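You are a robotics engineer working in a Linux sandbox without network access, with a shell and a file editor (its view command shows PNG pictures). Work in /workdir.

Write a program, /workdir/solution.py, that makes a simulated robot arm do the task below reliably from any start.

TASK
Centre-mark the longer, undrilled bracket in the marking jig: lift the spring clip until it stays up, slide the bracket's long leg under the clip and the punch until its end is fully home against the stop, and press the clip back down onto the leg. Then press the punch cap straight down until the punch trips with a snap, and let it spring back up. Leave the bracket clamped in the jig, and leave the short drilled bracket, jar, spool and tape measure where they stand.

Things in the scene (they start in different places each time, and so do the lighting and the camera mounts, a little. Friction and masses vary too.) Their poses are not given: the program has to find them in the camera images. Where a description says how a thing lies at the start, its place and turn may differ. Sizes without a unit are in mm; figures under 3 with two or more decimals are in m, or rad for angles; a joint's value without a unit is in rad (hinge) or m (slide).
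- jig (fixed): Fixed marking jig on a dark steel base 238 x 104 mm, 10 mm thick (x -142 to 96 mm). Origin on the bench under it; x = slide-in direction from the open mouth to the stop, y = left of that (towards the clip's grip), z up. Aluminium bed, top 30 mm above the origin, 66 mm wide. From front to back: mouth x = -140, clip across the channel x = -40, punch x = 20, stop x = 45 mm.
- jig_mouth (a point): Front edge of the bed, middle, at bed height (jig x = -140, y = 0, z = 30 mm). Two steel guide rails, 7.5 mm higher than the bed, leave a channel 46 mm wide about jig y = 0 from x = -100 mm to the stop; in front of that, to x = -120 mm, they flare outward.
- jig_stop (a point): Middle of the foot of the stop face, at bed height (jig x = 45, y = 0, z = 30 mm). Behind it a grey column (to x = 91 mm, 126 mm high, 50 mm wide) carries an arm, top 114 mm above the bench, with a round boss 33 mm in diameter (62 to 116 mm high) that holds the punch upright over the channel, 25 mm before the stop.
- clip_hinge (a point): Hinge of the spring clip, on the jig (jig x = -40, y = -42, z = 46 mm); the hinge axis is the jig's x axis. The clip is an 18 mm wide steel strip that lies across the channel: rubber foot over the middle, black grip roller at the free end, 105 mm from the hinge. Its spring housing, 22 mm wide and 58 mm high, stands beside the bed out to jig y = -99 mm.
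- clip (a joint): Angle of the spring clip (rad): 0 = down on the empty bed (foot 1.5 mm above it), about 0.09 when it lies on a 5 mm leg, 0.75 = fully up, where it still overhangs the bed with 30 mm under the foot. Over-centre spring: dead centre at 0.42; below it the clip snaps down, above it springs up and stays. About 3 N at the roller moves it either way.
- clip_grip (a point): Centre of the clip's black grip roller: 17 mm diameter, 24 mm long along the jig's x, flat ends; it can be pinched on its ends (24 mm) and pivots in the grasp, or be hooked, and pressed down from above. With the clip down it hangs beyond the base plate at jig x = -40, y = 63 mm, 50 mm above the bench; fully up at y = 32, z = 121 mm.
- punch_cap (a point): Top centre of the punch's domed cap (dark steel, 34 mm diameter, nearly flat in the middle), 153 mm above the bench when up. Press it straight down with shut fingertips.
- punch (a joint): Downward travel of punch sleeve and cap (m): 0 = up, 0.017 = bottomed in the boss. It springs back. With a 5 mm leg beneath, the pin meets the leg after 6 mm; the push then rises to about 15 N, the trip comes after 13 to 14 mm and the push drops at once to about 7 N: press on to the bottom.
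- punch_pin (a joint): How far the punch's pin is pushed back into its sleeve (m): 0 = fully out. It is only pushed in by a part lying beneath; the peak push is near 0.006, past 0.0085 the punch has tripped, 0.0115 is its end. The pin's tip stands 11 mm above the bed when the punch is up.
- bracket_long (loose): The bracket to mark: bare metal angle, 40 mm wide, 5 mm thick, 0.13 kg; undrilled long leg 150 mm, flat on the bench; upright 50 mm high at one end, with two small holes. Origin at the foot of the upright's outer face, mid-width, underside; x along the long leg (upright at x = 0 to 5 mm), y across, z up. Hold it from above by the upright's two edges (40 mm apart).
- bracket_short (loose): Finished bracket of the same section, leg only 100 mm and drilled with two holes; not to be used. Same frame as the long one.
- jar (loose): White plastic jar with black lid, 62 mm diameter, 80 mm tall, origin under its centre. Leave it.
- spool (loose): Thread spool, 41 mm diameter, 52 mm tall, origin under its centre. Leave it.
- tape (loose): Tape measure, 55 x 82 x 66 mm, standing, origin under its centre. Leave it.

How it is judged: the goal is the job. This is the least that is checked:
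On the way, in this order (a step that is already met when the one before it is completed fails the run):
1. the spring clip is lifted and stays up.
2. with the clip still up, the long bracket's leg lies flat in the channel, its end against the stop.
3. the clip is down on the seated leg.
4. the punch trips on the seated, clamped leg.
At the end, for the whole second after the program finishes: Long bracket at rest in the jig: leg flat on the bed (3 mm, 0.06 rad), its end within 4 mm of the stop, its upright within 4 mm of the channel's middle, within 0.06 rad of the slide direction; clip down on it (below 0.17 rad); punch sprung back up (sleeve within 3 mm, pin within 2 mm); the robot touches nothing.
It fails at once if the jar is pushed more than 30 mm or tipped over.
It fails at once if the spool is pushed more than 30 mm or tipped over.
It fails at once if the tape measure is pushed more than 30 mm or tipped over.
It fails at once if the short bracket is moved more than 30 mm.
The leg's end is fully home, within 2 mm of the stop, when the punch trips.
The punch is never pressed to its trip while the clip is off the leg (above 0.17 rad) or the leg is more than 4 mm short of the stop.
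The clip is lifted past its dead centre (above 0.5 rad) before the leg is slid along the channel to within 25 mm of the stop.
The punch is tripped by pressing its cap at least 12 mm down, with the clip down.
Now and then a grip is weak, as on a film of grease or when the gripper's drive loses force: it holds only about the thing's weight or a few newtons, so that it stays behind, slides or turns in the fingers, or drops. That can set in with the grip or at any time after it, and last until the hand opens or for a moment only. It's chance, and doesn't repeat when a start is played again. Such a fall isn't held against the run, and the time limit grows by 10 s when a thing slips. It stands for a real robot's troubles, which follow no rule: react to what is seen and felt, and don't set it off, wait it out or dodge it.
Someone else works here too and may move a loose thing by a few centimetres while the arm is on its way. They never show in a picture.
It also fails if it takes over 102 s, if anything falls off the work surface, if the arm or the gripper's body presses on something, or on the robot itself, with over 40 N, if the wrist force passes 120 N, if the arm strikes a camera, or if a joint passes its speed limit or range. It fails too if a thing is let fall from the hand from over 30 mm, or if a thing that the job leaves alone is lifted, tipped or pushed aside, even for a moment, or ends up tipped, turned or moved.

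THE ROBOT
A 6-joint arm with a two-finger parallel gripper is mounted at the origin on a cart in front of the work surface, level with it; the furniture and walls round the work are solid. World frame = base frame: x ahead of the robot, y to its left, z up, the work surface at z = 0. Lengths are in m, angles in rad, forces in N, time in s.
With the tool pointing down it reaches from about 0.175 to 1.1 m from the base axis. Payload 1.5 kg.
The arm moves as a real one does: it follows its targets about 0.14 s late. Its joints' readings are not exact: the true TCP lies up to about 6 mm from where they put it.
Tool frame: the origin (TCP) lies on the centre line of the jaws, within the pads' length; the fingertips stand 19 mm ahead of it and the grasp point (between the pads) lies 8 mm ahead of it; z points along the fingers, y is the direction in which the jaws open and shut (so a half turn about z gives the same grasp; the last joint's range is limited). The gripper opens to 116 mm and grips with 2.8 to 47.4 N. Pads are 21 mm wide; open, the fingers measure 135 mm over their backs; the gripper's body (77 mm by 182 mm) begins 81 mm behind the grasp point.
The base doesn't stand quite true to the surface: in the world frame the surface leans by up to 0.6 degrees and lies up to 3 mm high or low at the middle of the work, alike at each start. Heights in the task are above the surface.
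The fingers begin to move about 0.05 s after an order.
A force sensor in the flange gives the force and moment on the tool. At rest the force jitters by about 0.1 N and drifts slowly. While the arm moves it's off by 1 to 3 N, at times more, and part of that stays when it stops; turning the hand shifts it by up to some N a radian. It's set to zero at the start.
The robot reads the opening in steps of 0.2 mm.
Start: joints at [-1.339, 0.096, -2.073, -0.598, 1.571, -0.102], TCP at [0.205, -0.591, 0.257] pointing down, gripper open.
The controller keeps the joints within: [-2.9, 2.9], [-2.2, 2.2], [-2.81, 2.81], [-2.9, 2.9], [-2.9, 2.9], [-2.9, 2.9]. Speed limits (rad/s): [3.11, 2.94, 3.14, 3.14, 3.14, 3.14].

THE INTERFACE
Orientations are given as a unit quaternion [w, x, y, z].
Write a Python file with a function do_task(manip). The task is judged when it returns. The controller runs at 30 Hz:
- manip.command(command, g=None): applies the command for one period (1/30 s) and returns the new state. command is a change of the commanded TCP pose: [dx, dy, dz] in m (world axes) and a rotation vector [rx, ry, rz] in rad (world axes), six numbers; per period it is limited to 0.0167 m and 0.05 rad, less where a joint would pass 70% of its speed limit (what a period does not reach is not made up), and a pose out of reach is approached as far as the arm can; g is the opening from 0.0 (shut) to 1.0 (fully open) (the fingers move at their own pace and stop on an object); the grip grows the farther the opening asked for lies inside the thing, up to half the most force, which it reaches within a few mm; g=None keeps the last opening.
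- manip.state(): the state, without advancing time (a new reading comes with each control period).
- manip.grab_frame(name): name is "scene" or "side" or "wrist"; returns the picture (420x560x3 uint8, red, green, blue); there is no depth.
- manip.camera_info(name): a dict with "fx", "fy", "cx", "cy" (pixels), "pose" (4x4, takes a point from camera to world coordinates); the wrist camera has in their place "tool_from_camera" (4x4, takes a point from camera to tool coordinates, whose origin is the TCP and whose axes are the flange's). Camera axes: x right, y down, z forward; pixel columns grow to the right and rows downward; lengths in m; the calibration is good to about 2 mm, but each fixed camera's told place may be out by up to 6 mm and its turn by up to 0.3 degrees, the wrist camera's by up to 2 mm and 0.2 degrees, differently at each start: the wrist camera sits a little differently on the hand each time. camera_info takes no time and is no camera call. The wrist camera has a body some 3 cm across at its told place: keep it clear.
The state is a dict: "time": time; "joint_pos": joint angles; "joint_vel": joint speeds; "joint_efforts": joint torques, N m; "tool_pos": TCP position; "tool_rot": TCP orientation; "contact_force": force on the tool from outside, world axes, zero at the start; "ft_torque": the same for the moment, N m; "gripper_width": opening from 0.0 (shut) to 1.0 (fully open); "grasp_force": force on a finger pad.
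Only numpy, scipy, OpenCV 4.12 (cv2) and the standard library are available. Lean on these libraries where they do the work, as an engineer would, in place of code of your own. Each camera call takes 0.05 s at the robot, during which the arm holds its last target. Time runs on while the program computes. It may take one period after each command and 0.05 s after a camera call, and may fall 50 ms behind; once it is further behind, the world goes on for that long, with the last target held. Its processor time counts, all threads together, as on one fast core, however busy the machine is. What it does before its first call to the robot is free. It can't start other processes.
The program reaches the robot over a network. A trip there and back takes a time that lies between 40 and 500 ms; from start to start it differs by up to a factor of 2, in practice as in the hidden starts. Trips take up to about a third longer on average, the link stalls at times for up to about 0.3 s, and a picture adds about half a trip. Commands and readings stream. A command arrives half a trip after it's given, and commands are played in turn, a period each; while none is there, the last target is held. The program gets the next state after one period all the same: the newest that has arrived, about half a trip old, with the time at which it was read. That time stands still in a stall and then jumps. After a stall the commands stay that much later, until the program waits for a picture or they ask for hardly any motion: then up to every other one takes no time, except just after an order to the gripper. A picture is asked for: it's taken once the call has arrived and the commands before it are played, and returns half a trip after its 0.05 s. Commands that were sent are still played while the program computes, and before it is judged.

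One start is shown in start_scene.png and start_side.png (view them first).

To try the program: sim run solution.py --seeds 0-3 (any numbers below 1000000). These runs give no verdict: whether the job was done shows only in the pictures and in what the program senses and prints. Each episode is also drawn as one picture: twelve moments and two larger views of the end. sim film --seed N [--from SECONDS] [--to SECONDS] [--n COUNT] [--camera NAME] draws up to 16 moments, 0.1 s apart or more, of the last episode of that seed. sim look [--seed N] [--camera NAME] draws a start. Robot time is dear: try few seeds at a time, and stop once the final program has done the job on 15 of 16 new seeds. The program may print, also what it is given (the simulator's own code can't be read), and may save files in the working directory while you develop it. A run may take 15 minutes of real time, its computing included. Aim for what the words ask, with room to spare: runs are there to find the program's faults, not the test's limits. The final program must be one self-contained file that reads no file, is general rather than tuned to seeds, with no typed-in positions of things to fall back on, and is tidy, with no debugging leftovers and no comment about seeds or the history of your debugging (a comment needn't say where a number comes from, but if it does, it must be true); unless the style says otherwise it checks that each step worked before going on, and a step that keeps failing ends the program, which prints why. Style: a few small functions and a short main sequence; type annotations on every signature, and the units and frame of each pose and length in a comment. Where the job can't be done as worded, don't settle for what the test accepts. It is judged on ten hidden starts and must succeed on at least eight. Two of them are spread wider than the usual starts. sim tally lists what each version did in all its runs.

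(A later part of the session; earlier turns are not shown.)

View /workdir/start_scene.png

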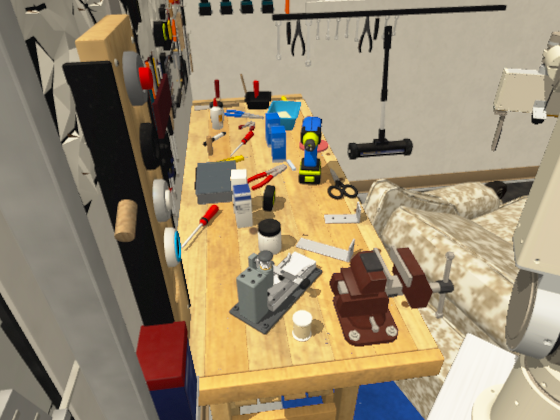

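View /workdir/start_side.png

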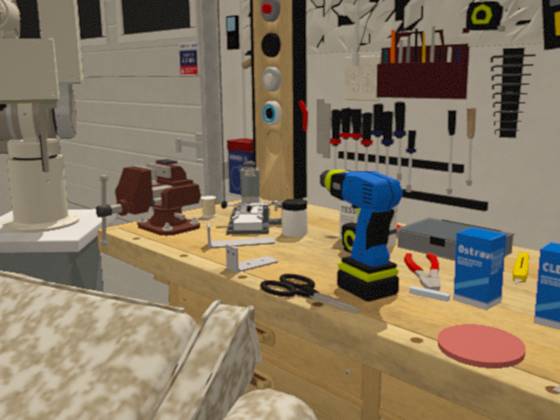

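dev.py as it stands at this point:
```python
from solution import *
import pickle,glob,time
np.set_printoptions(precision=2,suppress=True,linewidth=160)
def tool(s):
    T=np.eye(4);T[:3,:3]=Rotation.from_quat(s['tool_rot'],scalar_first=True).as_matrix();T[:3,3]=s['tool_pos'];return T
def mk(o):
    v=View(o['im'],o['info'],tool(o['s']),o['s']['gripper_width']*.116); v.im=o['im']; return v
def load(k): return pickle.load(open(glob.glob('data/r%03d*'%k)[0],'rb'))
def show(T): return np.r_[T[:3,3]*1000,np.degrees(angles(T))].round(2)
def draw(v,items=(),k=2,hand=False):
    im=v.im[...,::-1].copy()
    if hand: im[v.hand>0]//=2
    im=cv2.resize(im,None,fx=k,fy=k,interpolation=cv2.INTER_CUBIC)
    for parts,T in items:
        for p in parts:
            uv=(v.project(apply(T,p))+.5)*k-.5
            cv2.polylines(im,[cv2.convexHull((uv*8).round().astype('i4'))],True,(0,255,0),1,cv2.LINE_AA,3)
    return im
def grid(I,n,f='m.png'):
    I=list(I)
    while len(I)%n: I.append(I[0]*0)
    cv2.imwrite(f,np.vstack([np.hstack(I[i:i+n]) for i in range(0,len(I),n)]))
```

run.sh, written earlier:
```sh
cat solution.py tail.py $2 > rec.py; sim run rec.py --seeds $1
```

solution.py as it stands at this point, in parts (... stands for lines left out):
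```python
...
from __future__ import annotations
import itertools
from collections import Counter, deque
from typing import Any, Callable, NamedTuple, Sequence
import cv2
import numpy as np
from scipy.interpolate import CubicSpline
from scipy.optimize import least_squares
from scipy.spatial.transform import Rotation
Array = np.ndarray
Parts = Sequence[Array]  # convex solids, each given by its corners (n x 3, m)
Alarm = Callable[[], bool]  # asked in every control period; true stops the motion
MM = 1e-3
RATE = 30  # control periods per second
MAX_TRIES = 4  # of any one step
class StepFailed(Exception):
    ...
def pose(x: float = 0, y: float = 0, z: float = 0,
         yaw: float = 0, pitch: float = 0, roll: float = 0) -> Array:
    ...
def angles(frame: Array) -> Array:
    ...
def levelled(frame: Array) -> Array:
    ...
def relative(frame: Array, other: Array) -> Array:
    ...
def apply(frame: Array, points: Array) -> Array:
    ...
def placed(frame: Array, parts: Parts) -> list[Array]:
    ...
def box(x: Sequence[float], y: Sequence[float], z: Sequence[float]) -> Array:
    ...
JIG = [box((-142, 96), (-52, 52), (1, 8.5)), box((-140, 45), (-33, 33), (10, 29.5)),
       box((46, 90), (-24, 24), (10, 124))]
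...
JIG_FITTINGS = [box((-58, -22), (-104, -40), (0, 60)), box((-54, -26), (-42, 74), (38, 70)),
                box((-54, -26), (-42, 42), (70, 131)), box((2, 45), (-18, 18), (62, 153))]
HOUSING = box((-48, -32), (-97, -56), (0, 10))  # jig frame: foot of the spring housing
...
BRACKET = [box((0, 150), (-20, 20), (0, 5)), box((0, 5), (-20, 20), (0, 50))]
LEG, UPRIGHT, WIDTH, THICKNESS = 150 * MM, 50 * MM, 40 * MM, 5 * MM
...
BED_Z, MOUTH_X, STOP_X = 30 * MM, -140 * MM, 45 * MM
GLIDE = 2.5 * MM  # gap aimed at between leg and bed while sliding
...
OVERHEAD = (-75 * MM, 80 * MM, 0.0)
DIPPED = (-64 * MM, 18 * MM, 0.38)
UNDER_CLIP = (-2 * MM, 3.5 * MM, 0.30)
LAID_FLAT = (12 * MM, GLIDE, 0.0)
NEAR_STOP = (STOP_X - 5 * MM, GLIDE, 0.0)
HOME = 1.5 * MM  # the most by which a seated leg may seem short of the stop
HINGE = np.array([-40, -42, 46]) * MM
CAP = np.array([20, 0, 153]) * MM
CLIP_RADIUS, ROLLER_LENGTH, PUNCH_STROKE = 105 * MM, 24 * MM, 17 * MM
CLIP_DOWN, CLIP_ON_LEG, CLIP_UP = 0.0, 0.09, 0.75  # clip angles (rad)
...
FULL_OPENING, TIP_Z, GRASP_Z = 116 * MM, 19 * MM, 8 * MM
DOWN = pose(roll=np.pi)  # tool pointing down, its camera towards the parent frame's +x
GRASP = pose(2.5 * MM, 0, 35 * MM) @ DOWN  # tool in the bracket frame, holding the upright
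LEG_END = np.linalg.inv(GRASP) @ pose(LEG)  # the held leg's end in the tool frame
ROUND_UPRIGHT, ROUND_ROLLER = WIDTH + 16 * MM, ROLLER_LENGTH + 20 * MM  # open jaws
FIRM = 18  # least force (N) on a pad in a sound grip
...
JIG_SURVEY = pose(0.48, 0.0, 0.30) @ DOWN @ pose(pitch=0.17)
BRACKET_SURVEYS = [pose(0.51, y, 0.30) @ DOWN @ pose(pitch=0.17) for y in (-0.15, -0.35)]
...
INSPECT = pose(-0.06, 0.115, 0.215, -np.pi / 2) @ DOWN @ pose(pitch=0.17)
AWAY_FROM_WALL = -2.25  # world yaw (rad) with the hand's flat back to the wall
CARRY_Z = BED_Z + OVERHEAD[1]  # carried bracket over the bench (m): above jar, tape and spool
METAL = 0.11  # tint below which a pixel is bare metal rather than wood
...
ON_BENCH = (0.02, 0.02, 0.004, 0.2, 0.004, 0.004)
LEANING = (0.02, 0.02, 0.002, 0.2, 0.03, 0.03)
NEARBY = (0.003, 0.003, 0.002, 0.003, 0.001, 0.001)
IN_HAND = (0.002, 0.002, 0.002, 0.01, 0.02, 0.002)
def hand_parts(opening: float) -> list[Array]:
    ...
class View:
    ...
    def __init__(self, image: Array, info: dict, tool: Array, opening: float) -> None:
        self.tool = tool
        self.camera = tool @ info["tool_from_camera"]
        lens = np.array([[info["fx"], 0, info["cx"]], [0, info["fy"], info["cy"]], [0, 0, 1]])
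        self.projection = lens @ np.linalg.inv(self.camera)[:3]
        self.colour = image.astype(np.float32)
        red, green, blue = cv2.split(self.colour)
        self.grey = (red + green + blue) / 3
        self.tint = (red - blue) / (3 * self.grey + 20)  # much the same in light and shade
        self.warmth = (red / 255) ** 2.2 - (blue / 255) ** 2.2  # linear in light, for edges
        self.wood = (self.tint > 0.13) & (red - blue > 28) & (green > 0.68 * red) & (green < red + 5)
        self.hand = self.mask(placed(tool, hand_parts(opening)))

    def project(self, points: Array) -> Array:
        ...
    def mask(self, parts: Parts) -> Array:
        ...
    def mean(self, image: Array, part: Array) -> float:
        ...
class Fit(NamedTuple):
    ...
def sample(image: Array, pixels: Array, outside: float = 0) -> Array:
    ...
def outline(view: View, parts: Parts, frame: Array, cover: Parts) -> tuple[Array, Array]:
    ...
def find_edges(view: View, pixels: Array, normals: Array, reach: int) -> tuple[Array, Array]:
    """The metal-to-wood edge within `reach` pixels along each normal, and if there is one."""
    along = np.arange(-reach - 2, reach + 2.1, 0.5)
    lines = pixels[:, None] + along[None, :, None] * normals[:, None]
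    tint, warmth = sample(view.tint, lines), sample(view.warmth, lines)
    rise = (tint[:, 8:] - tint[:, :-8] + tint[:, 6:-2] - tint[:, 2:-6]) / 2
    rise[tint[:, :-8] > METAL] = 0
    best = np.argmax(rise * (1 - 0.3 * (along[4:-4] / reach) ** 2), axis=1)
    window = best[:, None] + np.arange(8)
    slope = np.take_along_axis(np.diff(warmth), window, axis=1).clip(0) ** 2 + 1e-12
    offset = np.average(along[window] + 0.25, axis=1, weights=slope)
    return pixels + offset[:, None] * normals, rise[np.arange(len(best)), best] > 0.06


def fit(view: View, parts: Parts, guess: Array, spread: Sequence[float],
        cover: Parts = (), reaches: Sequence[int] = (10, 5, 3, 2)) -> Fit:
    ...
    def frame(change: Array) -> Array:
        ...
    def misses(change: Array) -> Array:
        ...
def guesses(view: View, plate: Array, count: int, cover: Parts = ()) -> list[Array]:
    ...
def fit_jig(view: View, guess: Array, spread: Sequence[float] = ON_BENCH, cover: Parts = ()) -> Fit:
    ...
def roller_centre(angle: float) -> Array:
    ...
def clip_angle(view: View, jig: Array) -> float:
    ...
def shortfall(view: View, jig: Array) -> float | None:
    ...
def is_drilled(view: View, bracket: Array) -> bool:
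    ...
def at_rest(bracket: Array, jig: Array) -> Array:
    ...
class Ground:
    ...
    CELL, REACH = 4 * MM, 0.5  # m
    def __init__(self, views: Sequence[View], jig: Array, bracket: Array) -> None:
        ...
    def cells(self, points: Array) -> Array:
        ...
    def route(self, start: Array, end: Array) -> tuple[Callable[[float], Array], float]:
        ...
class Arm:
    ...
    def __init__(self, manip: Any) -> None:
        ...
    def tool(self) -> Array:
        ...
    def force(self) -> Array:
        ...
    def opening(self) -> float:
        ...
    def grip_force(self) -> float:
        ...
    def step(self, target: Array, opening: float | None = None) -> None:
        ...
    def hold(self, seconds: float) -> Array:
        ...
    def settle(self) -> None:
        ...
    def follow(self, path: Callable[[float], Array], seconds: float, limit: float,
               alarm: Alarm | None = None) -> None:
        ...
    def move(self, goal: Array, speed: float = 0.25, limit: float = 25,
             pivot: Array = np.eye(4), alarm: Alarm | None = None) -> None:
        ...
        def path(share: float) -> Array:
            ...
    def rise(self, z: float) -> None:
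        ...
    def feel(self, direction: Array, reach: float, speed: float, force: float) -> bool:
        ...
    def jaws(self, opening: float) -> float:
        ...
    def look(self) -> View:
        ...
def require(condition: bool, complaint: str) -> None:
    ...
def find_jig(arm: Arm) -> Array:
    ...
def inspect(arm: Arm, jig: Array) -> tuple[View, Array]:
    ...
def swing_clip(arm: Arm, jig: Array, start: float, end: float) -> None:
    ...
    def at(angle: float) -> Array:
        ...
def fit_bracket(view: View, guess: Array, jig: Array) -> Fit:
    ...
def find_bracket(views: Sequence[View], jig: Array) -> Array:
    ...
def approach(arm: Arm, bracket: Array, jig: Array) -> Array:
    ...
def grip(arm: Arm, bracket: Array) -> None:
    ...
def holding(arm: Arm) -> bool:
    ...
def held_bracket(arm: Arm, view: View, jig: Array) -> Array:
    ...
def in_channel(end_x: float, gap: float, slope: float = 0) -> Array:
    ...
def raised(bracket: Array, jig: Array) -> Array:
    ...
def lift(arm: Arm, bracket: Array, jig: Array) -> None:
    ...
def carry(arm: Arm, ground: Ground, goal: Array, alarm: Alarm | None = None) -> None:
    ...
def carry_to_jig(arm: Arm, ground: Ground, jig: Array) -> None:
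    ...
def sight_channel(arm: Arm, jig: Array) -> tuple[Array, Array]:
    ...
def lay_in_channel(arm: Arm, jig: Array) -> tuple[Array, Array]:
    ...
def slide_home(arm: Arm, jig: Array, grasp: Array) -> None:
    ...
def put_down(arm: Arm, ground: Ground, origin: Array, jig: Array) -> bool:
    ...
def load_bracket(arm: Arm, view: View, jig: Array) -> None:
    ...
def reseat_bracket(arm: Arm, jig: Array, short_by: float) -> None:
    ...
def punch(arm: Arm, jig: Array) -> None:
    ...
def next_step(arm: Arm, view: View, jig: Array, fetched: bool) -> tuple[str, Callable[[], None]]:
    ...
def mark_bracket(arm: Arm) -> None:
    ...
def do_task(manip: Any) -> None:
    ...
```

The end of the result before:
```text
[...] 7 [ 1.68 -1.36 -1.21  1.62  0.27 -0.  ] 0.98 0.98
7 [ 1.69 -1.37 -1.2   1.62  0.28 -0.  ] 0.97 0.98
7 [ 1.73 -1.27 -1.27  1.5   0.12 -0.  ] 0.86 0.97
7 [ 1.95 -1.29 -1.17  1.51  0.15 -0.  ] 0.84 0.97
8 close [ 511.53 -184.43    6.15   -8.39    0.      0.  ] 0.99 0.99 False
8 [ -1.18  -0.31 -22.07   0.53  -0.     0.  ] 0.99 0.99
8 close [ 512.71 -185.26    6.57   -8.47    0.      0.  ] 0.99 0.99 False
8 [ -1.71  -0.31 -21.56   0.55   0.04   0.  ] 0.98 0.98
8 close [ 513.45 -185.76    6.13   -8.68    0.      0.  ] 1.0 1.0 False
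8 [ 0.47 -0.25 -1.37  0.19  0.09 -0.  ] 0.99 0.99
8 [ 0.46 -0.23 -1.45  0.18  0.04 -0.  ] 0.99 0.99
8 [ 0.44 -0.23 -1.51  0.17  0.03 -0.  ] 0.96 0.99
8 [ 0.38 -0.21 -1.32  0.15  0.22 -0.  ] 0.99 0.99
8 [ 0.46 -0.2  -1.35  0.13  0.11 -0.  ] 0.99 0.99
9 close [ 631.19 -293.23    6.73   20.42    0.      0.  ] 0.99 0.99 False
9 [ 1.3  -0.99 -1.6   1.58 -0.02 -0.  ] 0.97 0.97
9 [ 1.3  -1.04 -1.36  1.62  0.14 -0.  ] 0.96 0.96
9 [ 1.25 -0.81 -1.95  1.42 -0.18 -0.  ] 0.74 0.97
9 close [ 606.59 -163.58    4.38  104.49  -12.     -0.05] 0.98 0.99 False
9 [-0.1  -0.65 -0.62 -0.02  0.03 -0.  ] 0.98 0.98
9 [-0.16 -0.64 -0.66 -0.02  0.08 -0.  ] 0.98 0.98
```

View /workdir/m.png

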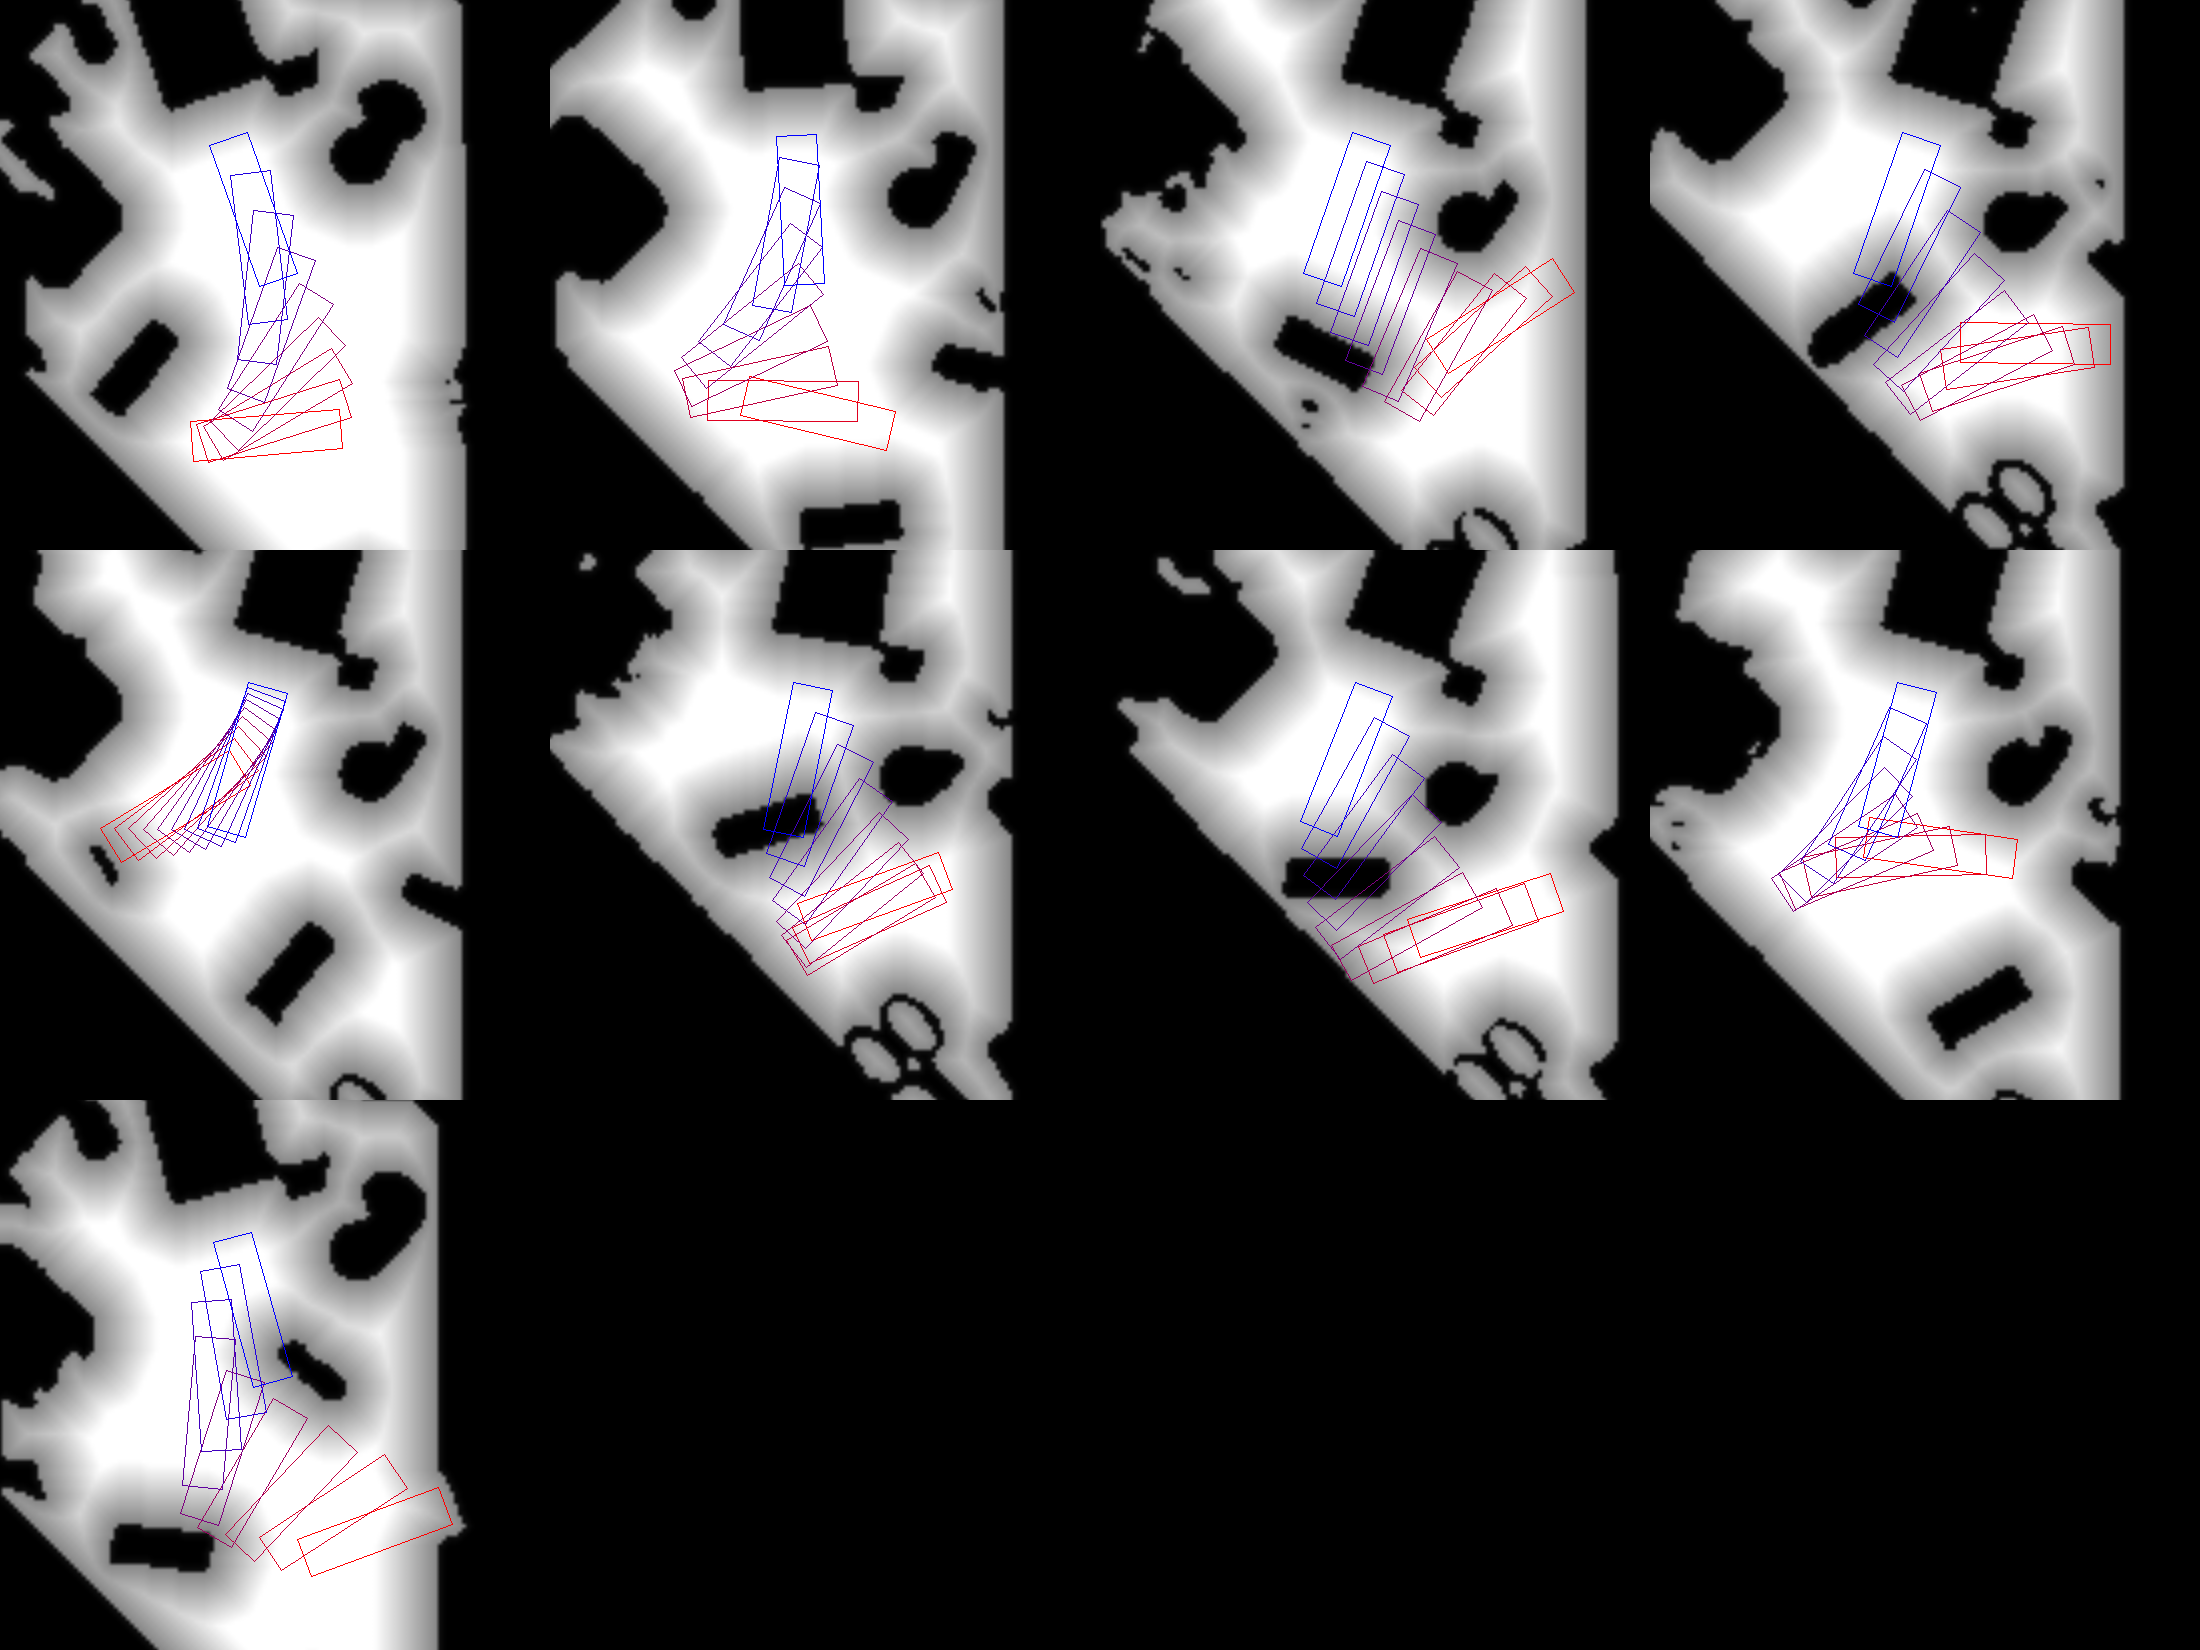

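```bash
cd /workdir; cat > t10.py <<'E'
from dev import *
for mode in ('lin','tint','soft'):
  print(mode)
  for k in range(1,10):
    fr,log=load(k);V=[mk(f) for f in fr]
    for v in V:
        r,g,b=cv2.split(v.colour)
        if mode=='tint': v.warmth=v.tint
        if mode=='soft': v.warmth=(r-b)/(v.grey+100)
    J=max([fit_jig(V[0],g) for g in guesses(V[0],JIG[0],1)],key=lambda f:f.support+V[0].mean(V[0].tint<METAL,apply(f.pose,HOUSING))).pose
    ins=[fit_jig(v,J) for f,v in zip(fr,V) if 'inspect' in f['who']]
    bot=min(l[2]['tool_pos'][2] for l in log if 'punch' in l[0])-.019-.136
    n=[i for i,f in enumerate(fr) if 'approach' in f['who'] or 'pick' in f['who']][0];v=V[n]
    s=fit_bracket(v,v.tool@np.linalg.inv(pose(.015,0,.055)@GRASP),J)
    v=V[n+1];ex=v.tool@np.linalg.inv(GRASP);h=fit(v,BRACKET,ex,IN_HAND,placed(J,JIG),(6,3,2))
    print(k,'z-touch',np.array([f.pose[2,3]-bot for f in ins[-2:]])*1000,np.array([f.support for f in ins[-2:]]),show(ins[-1].pose)[[0,1,3]],'close',show(s.pose)[:4],round(s.agreement,2),'held',show(relative(ex,h.pose))[:5])
E
OMP_NUM_THREADS=1 python3 t10.py
```

```text
lin
1 z-touch [0.61 0.46] [0.77 0.79] [504.65  81.26 109.64] close [ 491.64 -293.17    5.03    4.8 ] 0.97 held [ 1.55  0.78 -0.32 -0.33  0.29]
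2 z-touch [0.93 1.42] [0.91 0.87] [551.96  81.06  93.17] close [ 504.25 -255.11    5.6   -13.2 ] 1.0 held [ 1.06 -0.39 -1.24  0.07 -0.12]
3 z-touch [-1.8  -0.58] [0.91 0.87] [576.24   0.49  70.77] close [ 614.35 -288.68    4.06   32.75] 0.99 held [ 1.81 -0.64 -0.54  0.59  0.04]
4 z-touch [-0.12  0.7 ] [0.91 0.86] [585.87 -48.69  71.06] close [ 599.44 -322.4     6.24   -0.91] 0.77 held [ 0.88 -0.96 -1.4   1.17  0.21]
5 z-touch [-0.64 -0.52] [0.88 0.87] [591.54  22.85  73.75] close [ 413.15 -209.38    2.47   30.83] 1.0 held [ 1.13  0.76 -0.91 -0.54  0.23]
6 z-touch [1.27 1.77] [0.91 0.87] [580.54 -57.86  78.82] close [ 556.59 -367.74    6.72   20.12] 0.99 held [ 0.97 -1.69 -1.4   1.17  0.25]
7 z-touch [-0.76 -0.83] [0.9  0.82] [549.96 -41.14  68.36] close [ 560.   -359.9     5.17   17.75] 0.95 held [ 1.47 -1.33 -0.91  0.98  0.22]
8 z-touch [1.92 2.3 ] [0.85 0.88] [581.74  37.72  75.08] close [ 511.53 -184.43    6.15   -8.39] 0.99 held [ -1.18  -0.31 -22.07   0.53  -0.  ]
9 z-touch [0.02 0.49] [0.8 0.8] [540.37 101.72 105.64] close [ 631.19 -293.23    6.73   20.42] 0.99 held [ 1.3  -0.99 -1.6   1.58 -0.02]
tint
1 z-touch [-1.36 -1.43] [0.77 0.75] [505.12  81.35 109.58] close [ 491.56 -293.2     4.84    4.76] 1.0 held [ 1.43  0.77 -0.57 -0.3   0.51]
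2 z-touch [0.26 0.86] [0.87 0.87] [552.12  81.11  93.08] close [ 504.2  -255.05    5.55  -13.23] 1.0 held [ 0.88 -0.49 -0.87  0.12  0.24]
3 z-touch [-2.58 -1.38] [0.87 0.87] [576.54   0.36  70.64] close [ 614.25 -288.7     3.82   32.73] 0.99 held [ 1.42 -0.64 -0.75  0.66  0.39]
4 z-touch [-0.54  0.21] [0.87 0.87] [586.15 -48.83  70.91] close [ 599.5  -322.35    6.12   -0.86] 0.98 held [ 1.34 -1.   -1.1   1.16  0.06]
5 z-touch [-1.26 -1.08] [0.86 0.86] [591.77  22.73  73.74] close [ 413.14 -209.41    2.38   30.84] 0.99 held [ 1.12  0.72 -0.51 -0.5   0.64]
6 z-touch [0.77 1.18] [0.86 0.86] [580.81 -57.95  78.71] close [ 556.64 -367.71    6.57   20.13] 0.99 held [ 1.1  -1.75 -0.93  1.2   0.46]
7 z-touch [-1.09 -1.17] [0.82 0.82] [550.31 -41.36  68.22] close [ 559.99 -359.87    5.3    17.75] 1.0 held [ 1.53 -1.43 -0.39  1.02  0.31]
8 z-touch [1.65 2.04] [0.85 0.85] [581.94  37.65  75.  ] close [ 511.61 -184.4     6.08   -8.41] 0.99 held [ -1.24  -0.35 -21.96   0.54   0.15]
9 z-touch [-1.39 -1.08] [0.78 0.78] [540.71 101.64 105.55] close [ 631.   -293.27    6.53   20.42] 1.0 held [ 1.36 -1.   -1.53  1.6   0.11]
soft
1 z-touch [-1.09 -1.05] [0.76 0.75] [505.01  81.34 109.61] close [ 491.57 -293.2     4.87    4.77] 1.0 held [ 1.43  0.77 -0.53 -0.3   0.49]
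2 z-touch [0.36 0.93] [0.88 0.87] [552.08  81.12  93.1 ] close [ 504.21 -255.05    5.55  -13.23] 1.0 held [ 0.92 -0.47 -0.94  0.11  0.17]
3 z-touch [-2.48 -1.29] [0.87 0.87] [576.48   0.4   70.65] close [ 614.27 -288.7     3.85   32.73] 0.99 held [ 1.47 -0.64 -0.67  0.65  0.37]
4 z-touch [-0.44  0.31] [0.86 0.87] [586.06 -48.82  70.95] close [ 599.5  -322.4     6.27   -0.88] 0.98 held [ 1.27 -1.   -1.11  1.16  0.09]
5 z-touch [-1.12 -1.  ] [0.86 0.86] [591.68  22.78  73.69] close [ 413.15 -209.4     2.4    30.84] 0.99 held [ 1.12  0.72 -0.58 -0.5   0.57]
6 z-touch [0.76 1.25] [0.87 0.86] [580.75 -57.92  78.74] close [ 556.63 -367.71    6.61   20.13] 1.0 held [ 1.09 -1.74 -1.    1.19  0.44]
7 z-touch [-1.06 -1.14] [0.82 0.82] [550.27 -41.32  68.22] close [ 560.   -359.87    5.28   17.75] 1.0 held [ 1.52 -1.42 -0.45  1.01  0.31]
8 z-touch [1.64 1.94] [0.85 0.86] [581.89  37.68  74.99] close [ 511.6  -184.41    6.09   -8.41] 0.99 held [ -1.23  -0.34 -22.     0.54   0.12]
9 z-touch [-0.99 -0.63] [0.78 0.78] [540.6  101.67 105.56] close [ 631.02 -293.26    6.58   20.42] 1.0 held [ 1.35 -1.   -1.53  1.6   0.1 ]
```

```bash
cd /workdir; python3 - <<'E'
s=open('solution.py').read()
def rep(a,b):
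    global s
    assert s.count(a)==1,a
    s=s.replace(a,b)
rep("        self.warmth = (red / 255) ** 2.2 - (blue / 255) ** 2.2  # linear in light, for edges\n","")
rep("tint, warmth = sample(view.tint, lines), sample(view.warmth, lines)","tint = sample(view.tint, lines)")
rep("np.diff(warmth)","np.diff(tint)")
open('solution.py','w').write(s)
E
sh run.sh 11,14,2 || true
```

```text
seed 11: ran (59.29 s, 0.94 s of it while the program computed)
  peaks (forces smoothed over 0.04 s; joint_speed as a share of its limit): {'wrist_N': 22.43, 'joint_speed': 0.42}
  printed:
    4.4 clip 0.0
    4.4 lift the clip
    11.6 clip 0.73
    11.6 load the bracket
    14.7 found [(257, 0.97), (141, 0.72), (257, 1.0), (178, 0.79)]
    16.6 close 0.9854368932038835 0.9854368932038835 [ 560.56 -359.11    4.96] [17.86  0.    0.  ]
    19.6 held 0.98 0.98 [ 0.4 -1.4 -0.3] [ 0.5   0.38 -0.01]
    20.9 held 0.97 0.97 [ 0.4 -1.2 -1. ] [ 0.41  0.11 -0.  ]
    22.4 alarm the grip gave way
    22.9 held 0.7 0.99 [ 0.5 -1.2 -1.1] [ 0.43  0.07 -0.  ]
    24.6 alarm the grip gave way
    25.1 held 0.83 1.0 [ 0.6 -1.4 -0.9] [ 0.42 -0.   -0.  ]
    26.2 held 0.86 0.96 [ 0.8 -1.3 -0.4] [ 0.29  0.07 -0.  ]
    26.2 jig 0.98 [-0.81 -3.71 -1.87]
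    27.7 held 0.79 0.97 [ 0.9 -1.4 -0.2] [0.46 0.13 0.  ]
    27.7 jig 0.96 [-0.4   1.58  0.5 ]
    32.3 bed [-110.26    0.79   32.67]
    34.7 stop [-103.49    0.93   32.76]
    38.5 channel 0.26 -0.75
    38.5 clip 0.73
    38.5 close the clip
    45.6 channel 0.24 -0.25
    45.6 clip 0.03
    45.6 punch
    55.5 punch 15.297299491104077 True 16.602294100043103
    57.9 spring 7.064872284766336
    57.9 done: the bracket is marked and left clamped
    /workdir/data/r012_914.pk
seed 14: ran (59.78 s, 1.23 s of it while the program computed)
  peaks (forces smoothed over 0.04 s; joint_speed as a share of its limit): {'wrist_N': 27.52, 'joint_speed': 0.41}
  printed:
    4.3 clip 0.0
    4.3 lift the clip
    11.6 clip 0.75
    11.6 load the bracket
    15.2 found [(297, 1.0), (233, 0.84), (295, 0.99), (233, 0.82)]
    17.3 close 1.0 1.0 [ 631.13 -291.75    6.32] [20.56  0.    0.  ]
    20.3 held 0.99 0.99 [ 0.5 -1.  -1.1] [ 0.53  0.15 -0.01]
    21.6 held 0.96 0.97 [ 0.4 -0.9 -2.3] [ 0.51 -0.48 -0.01]
    25.0 held 0.75 0.95 [ 0.5 -1.  -1.7] [ 0.59 -0.19 -0.  ]
    25.0 jig 0.97 [-0.77 -1.27  0.04]
    26.4 held 0.72 0.96 [-0.1 -0.9 -1.7] [0.43 0.19 0.  ]
    26.4 jig 0.96 [-0.2  -0.67  0.61]
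    31.9 bed [-110.83   -1.07   30.75]
    34.3 stop [-104.61   -1.58   30.8 ]
    38.0 channel 0.33 -0.25
    38.0 clip 0.75
    38.0 close the clip
    45.1 channel 0.31 -0.25
    45.1 clip 0.1
    45.1 punch
    56.0 punch 15.436893815252127 True 15.803652556783732
    58.4 spring 7.052996795929486
    58.4 done: the bracket is marked and left clamped
    /workdir/data/r010_914.pk
seed 2: ran (61.81 s, 1.06 s of it while the program computed)
  peaks (forces smoothed over 0.04 s; joint_speed as a share of its limit): {'wrist_N': 21.7, 'joint_speed': 0.42}; upsets: ['bracket_long was moved 19 mm at 16.1 s']
  printed:
    4.2 clip 0.0
    4.2 lift the clip
    11.8 clip 0.73
    11.8 load the bracket
    15.2 found [(320, 1.0), (225, 0.76), (320, 0.99), (225, 0.79)]
    17.3 close 0.9902912621359223 0.9902912621359223 [ 599.58 -320.98    5.76] [-0.82  0.    0.  ]
    20.5 held 0.99 0.99 [ 0.5 -1.  -1.2] [ 0.5   0.06 -0.  ]
    21.8 held 0.88 0.98 [-0.  -0.8 -1.9] [ 0.53  0.15 -0.  ]
    23.8 alarm the grip gave way
    24.4 held 0.81 0.99 [ 0.  -0.8 -1.7] [ 0.43  0.04 -0.  ]
    25.8 alarm the grip gave way
    26.4 held 0.84 0.99 [ 0.3 -0.9 -1.1] [ 0.46  0.2  -0.01]
    27.9 held 0.68 0.94 [ 0.3 -0.9 -1. ] [ 0.39  0.01 -0.  ]
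    27.9 jig 0.96 [-0.49 -2.71 -2.77]
    29.4 held 0.68 0.98 [ 0.8 -0.9 -0.7] [0.37 0.05 0.  ]
    29.4 jig 0.96 [-1.18  1.65  0.74]
    34.2 bed [-110.28   -0.26   33.21]
    36.7 stop [-102.95   -0.1    33.23]
    40.5 channel 0.37 -0.5
    40.5 clip 0.73
    40.5 close the clip
    47.9 channel 0.31 -0.5
    47.9 clip 0.0
    47.9 punch
    57.9 punch 15.608080137820822 True 16.63770272708248
    60.4 spring 7.203950893947876
    60.4 done: the bracket is marked and left clamped
    /workdir/data/r011_914.pk
seed 2 drawn, picture: /workdir/pics/film_14_2.png
seed 11 drawn, picture: /workdir/pics/film_14_11.png
seed 14 drawn, picture: /workdir/pics/film_14_14.png
3 run
```

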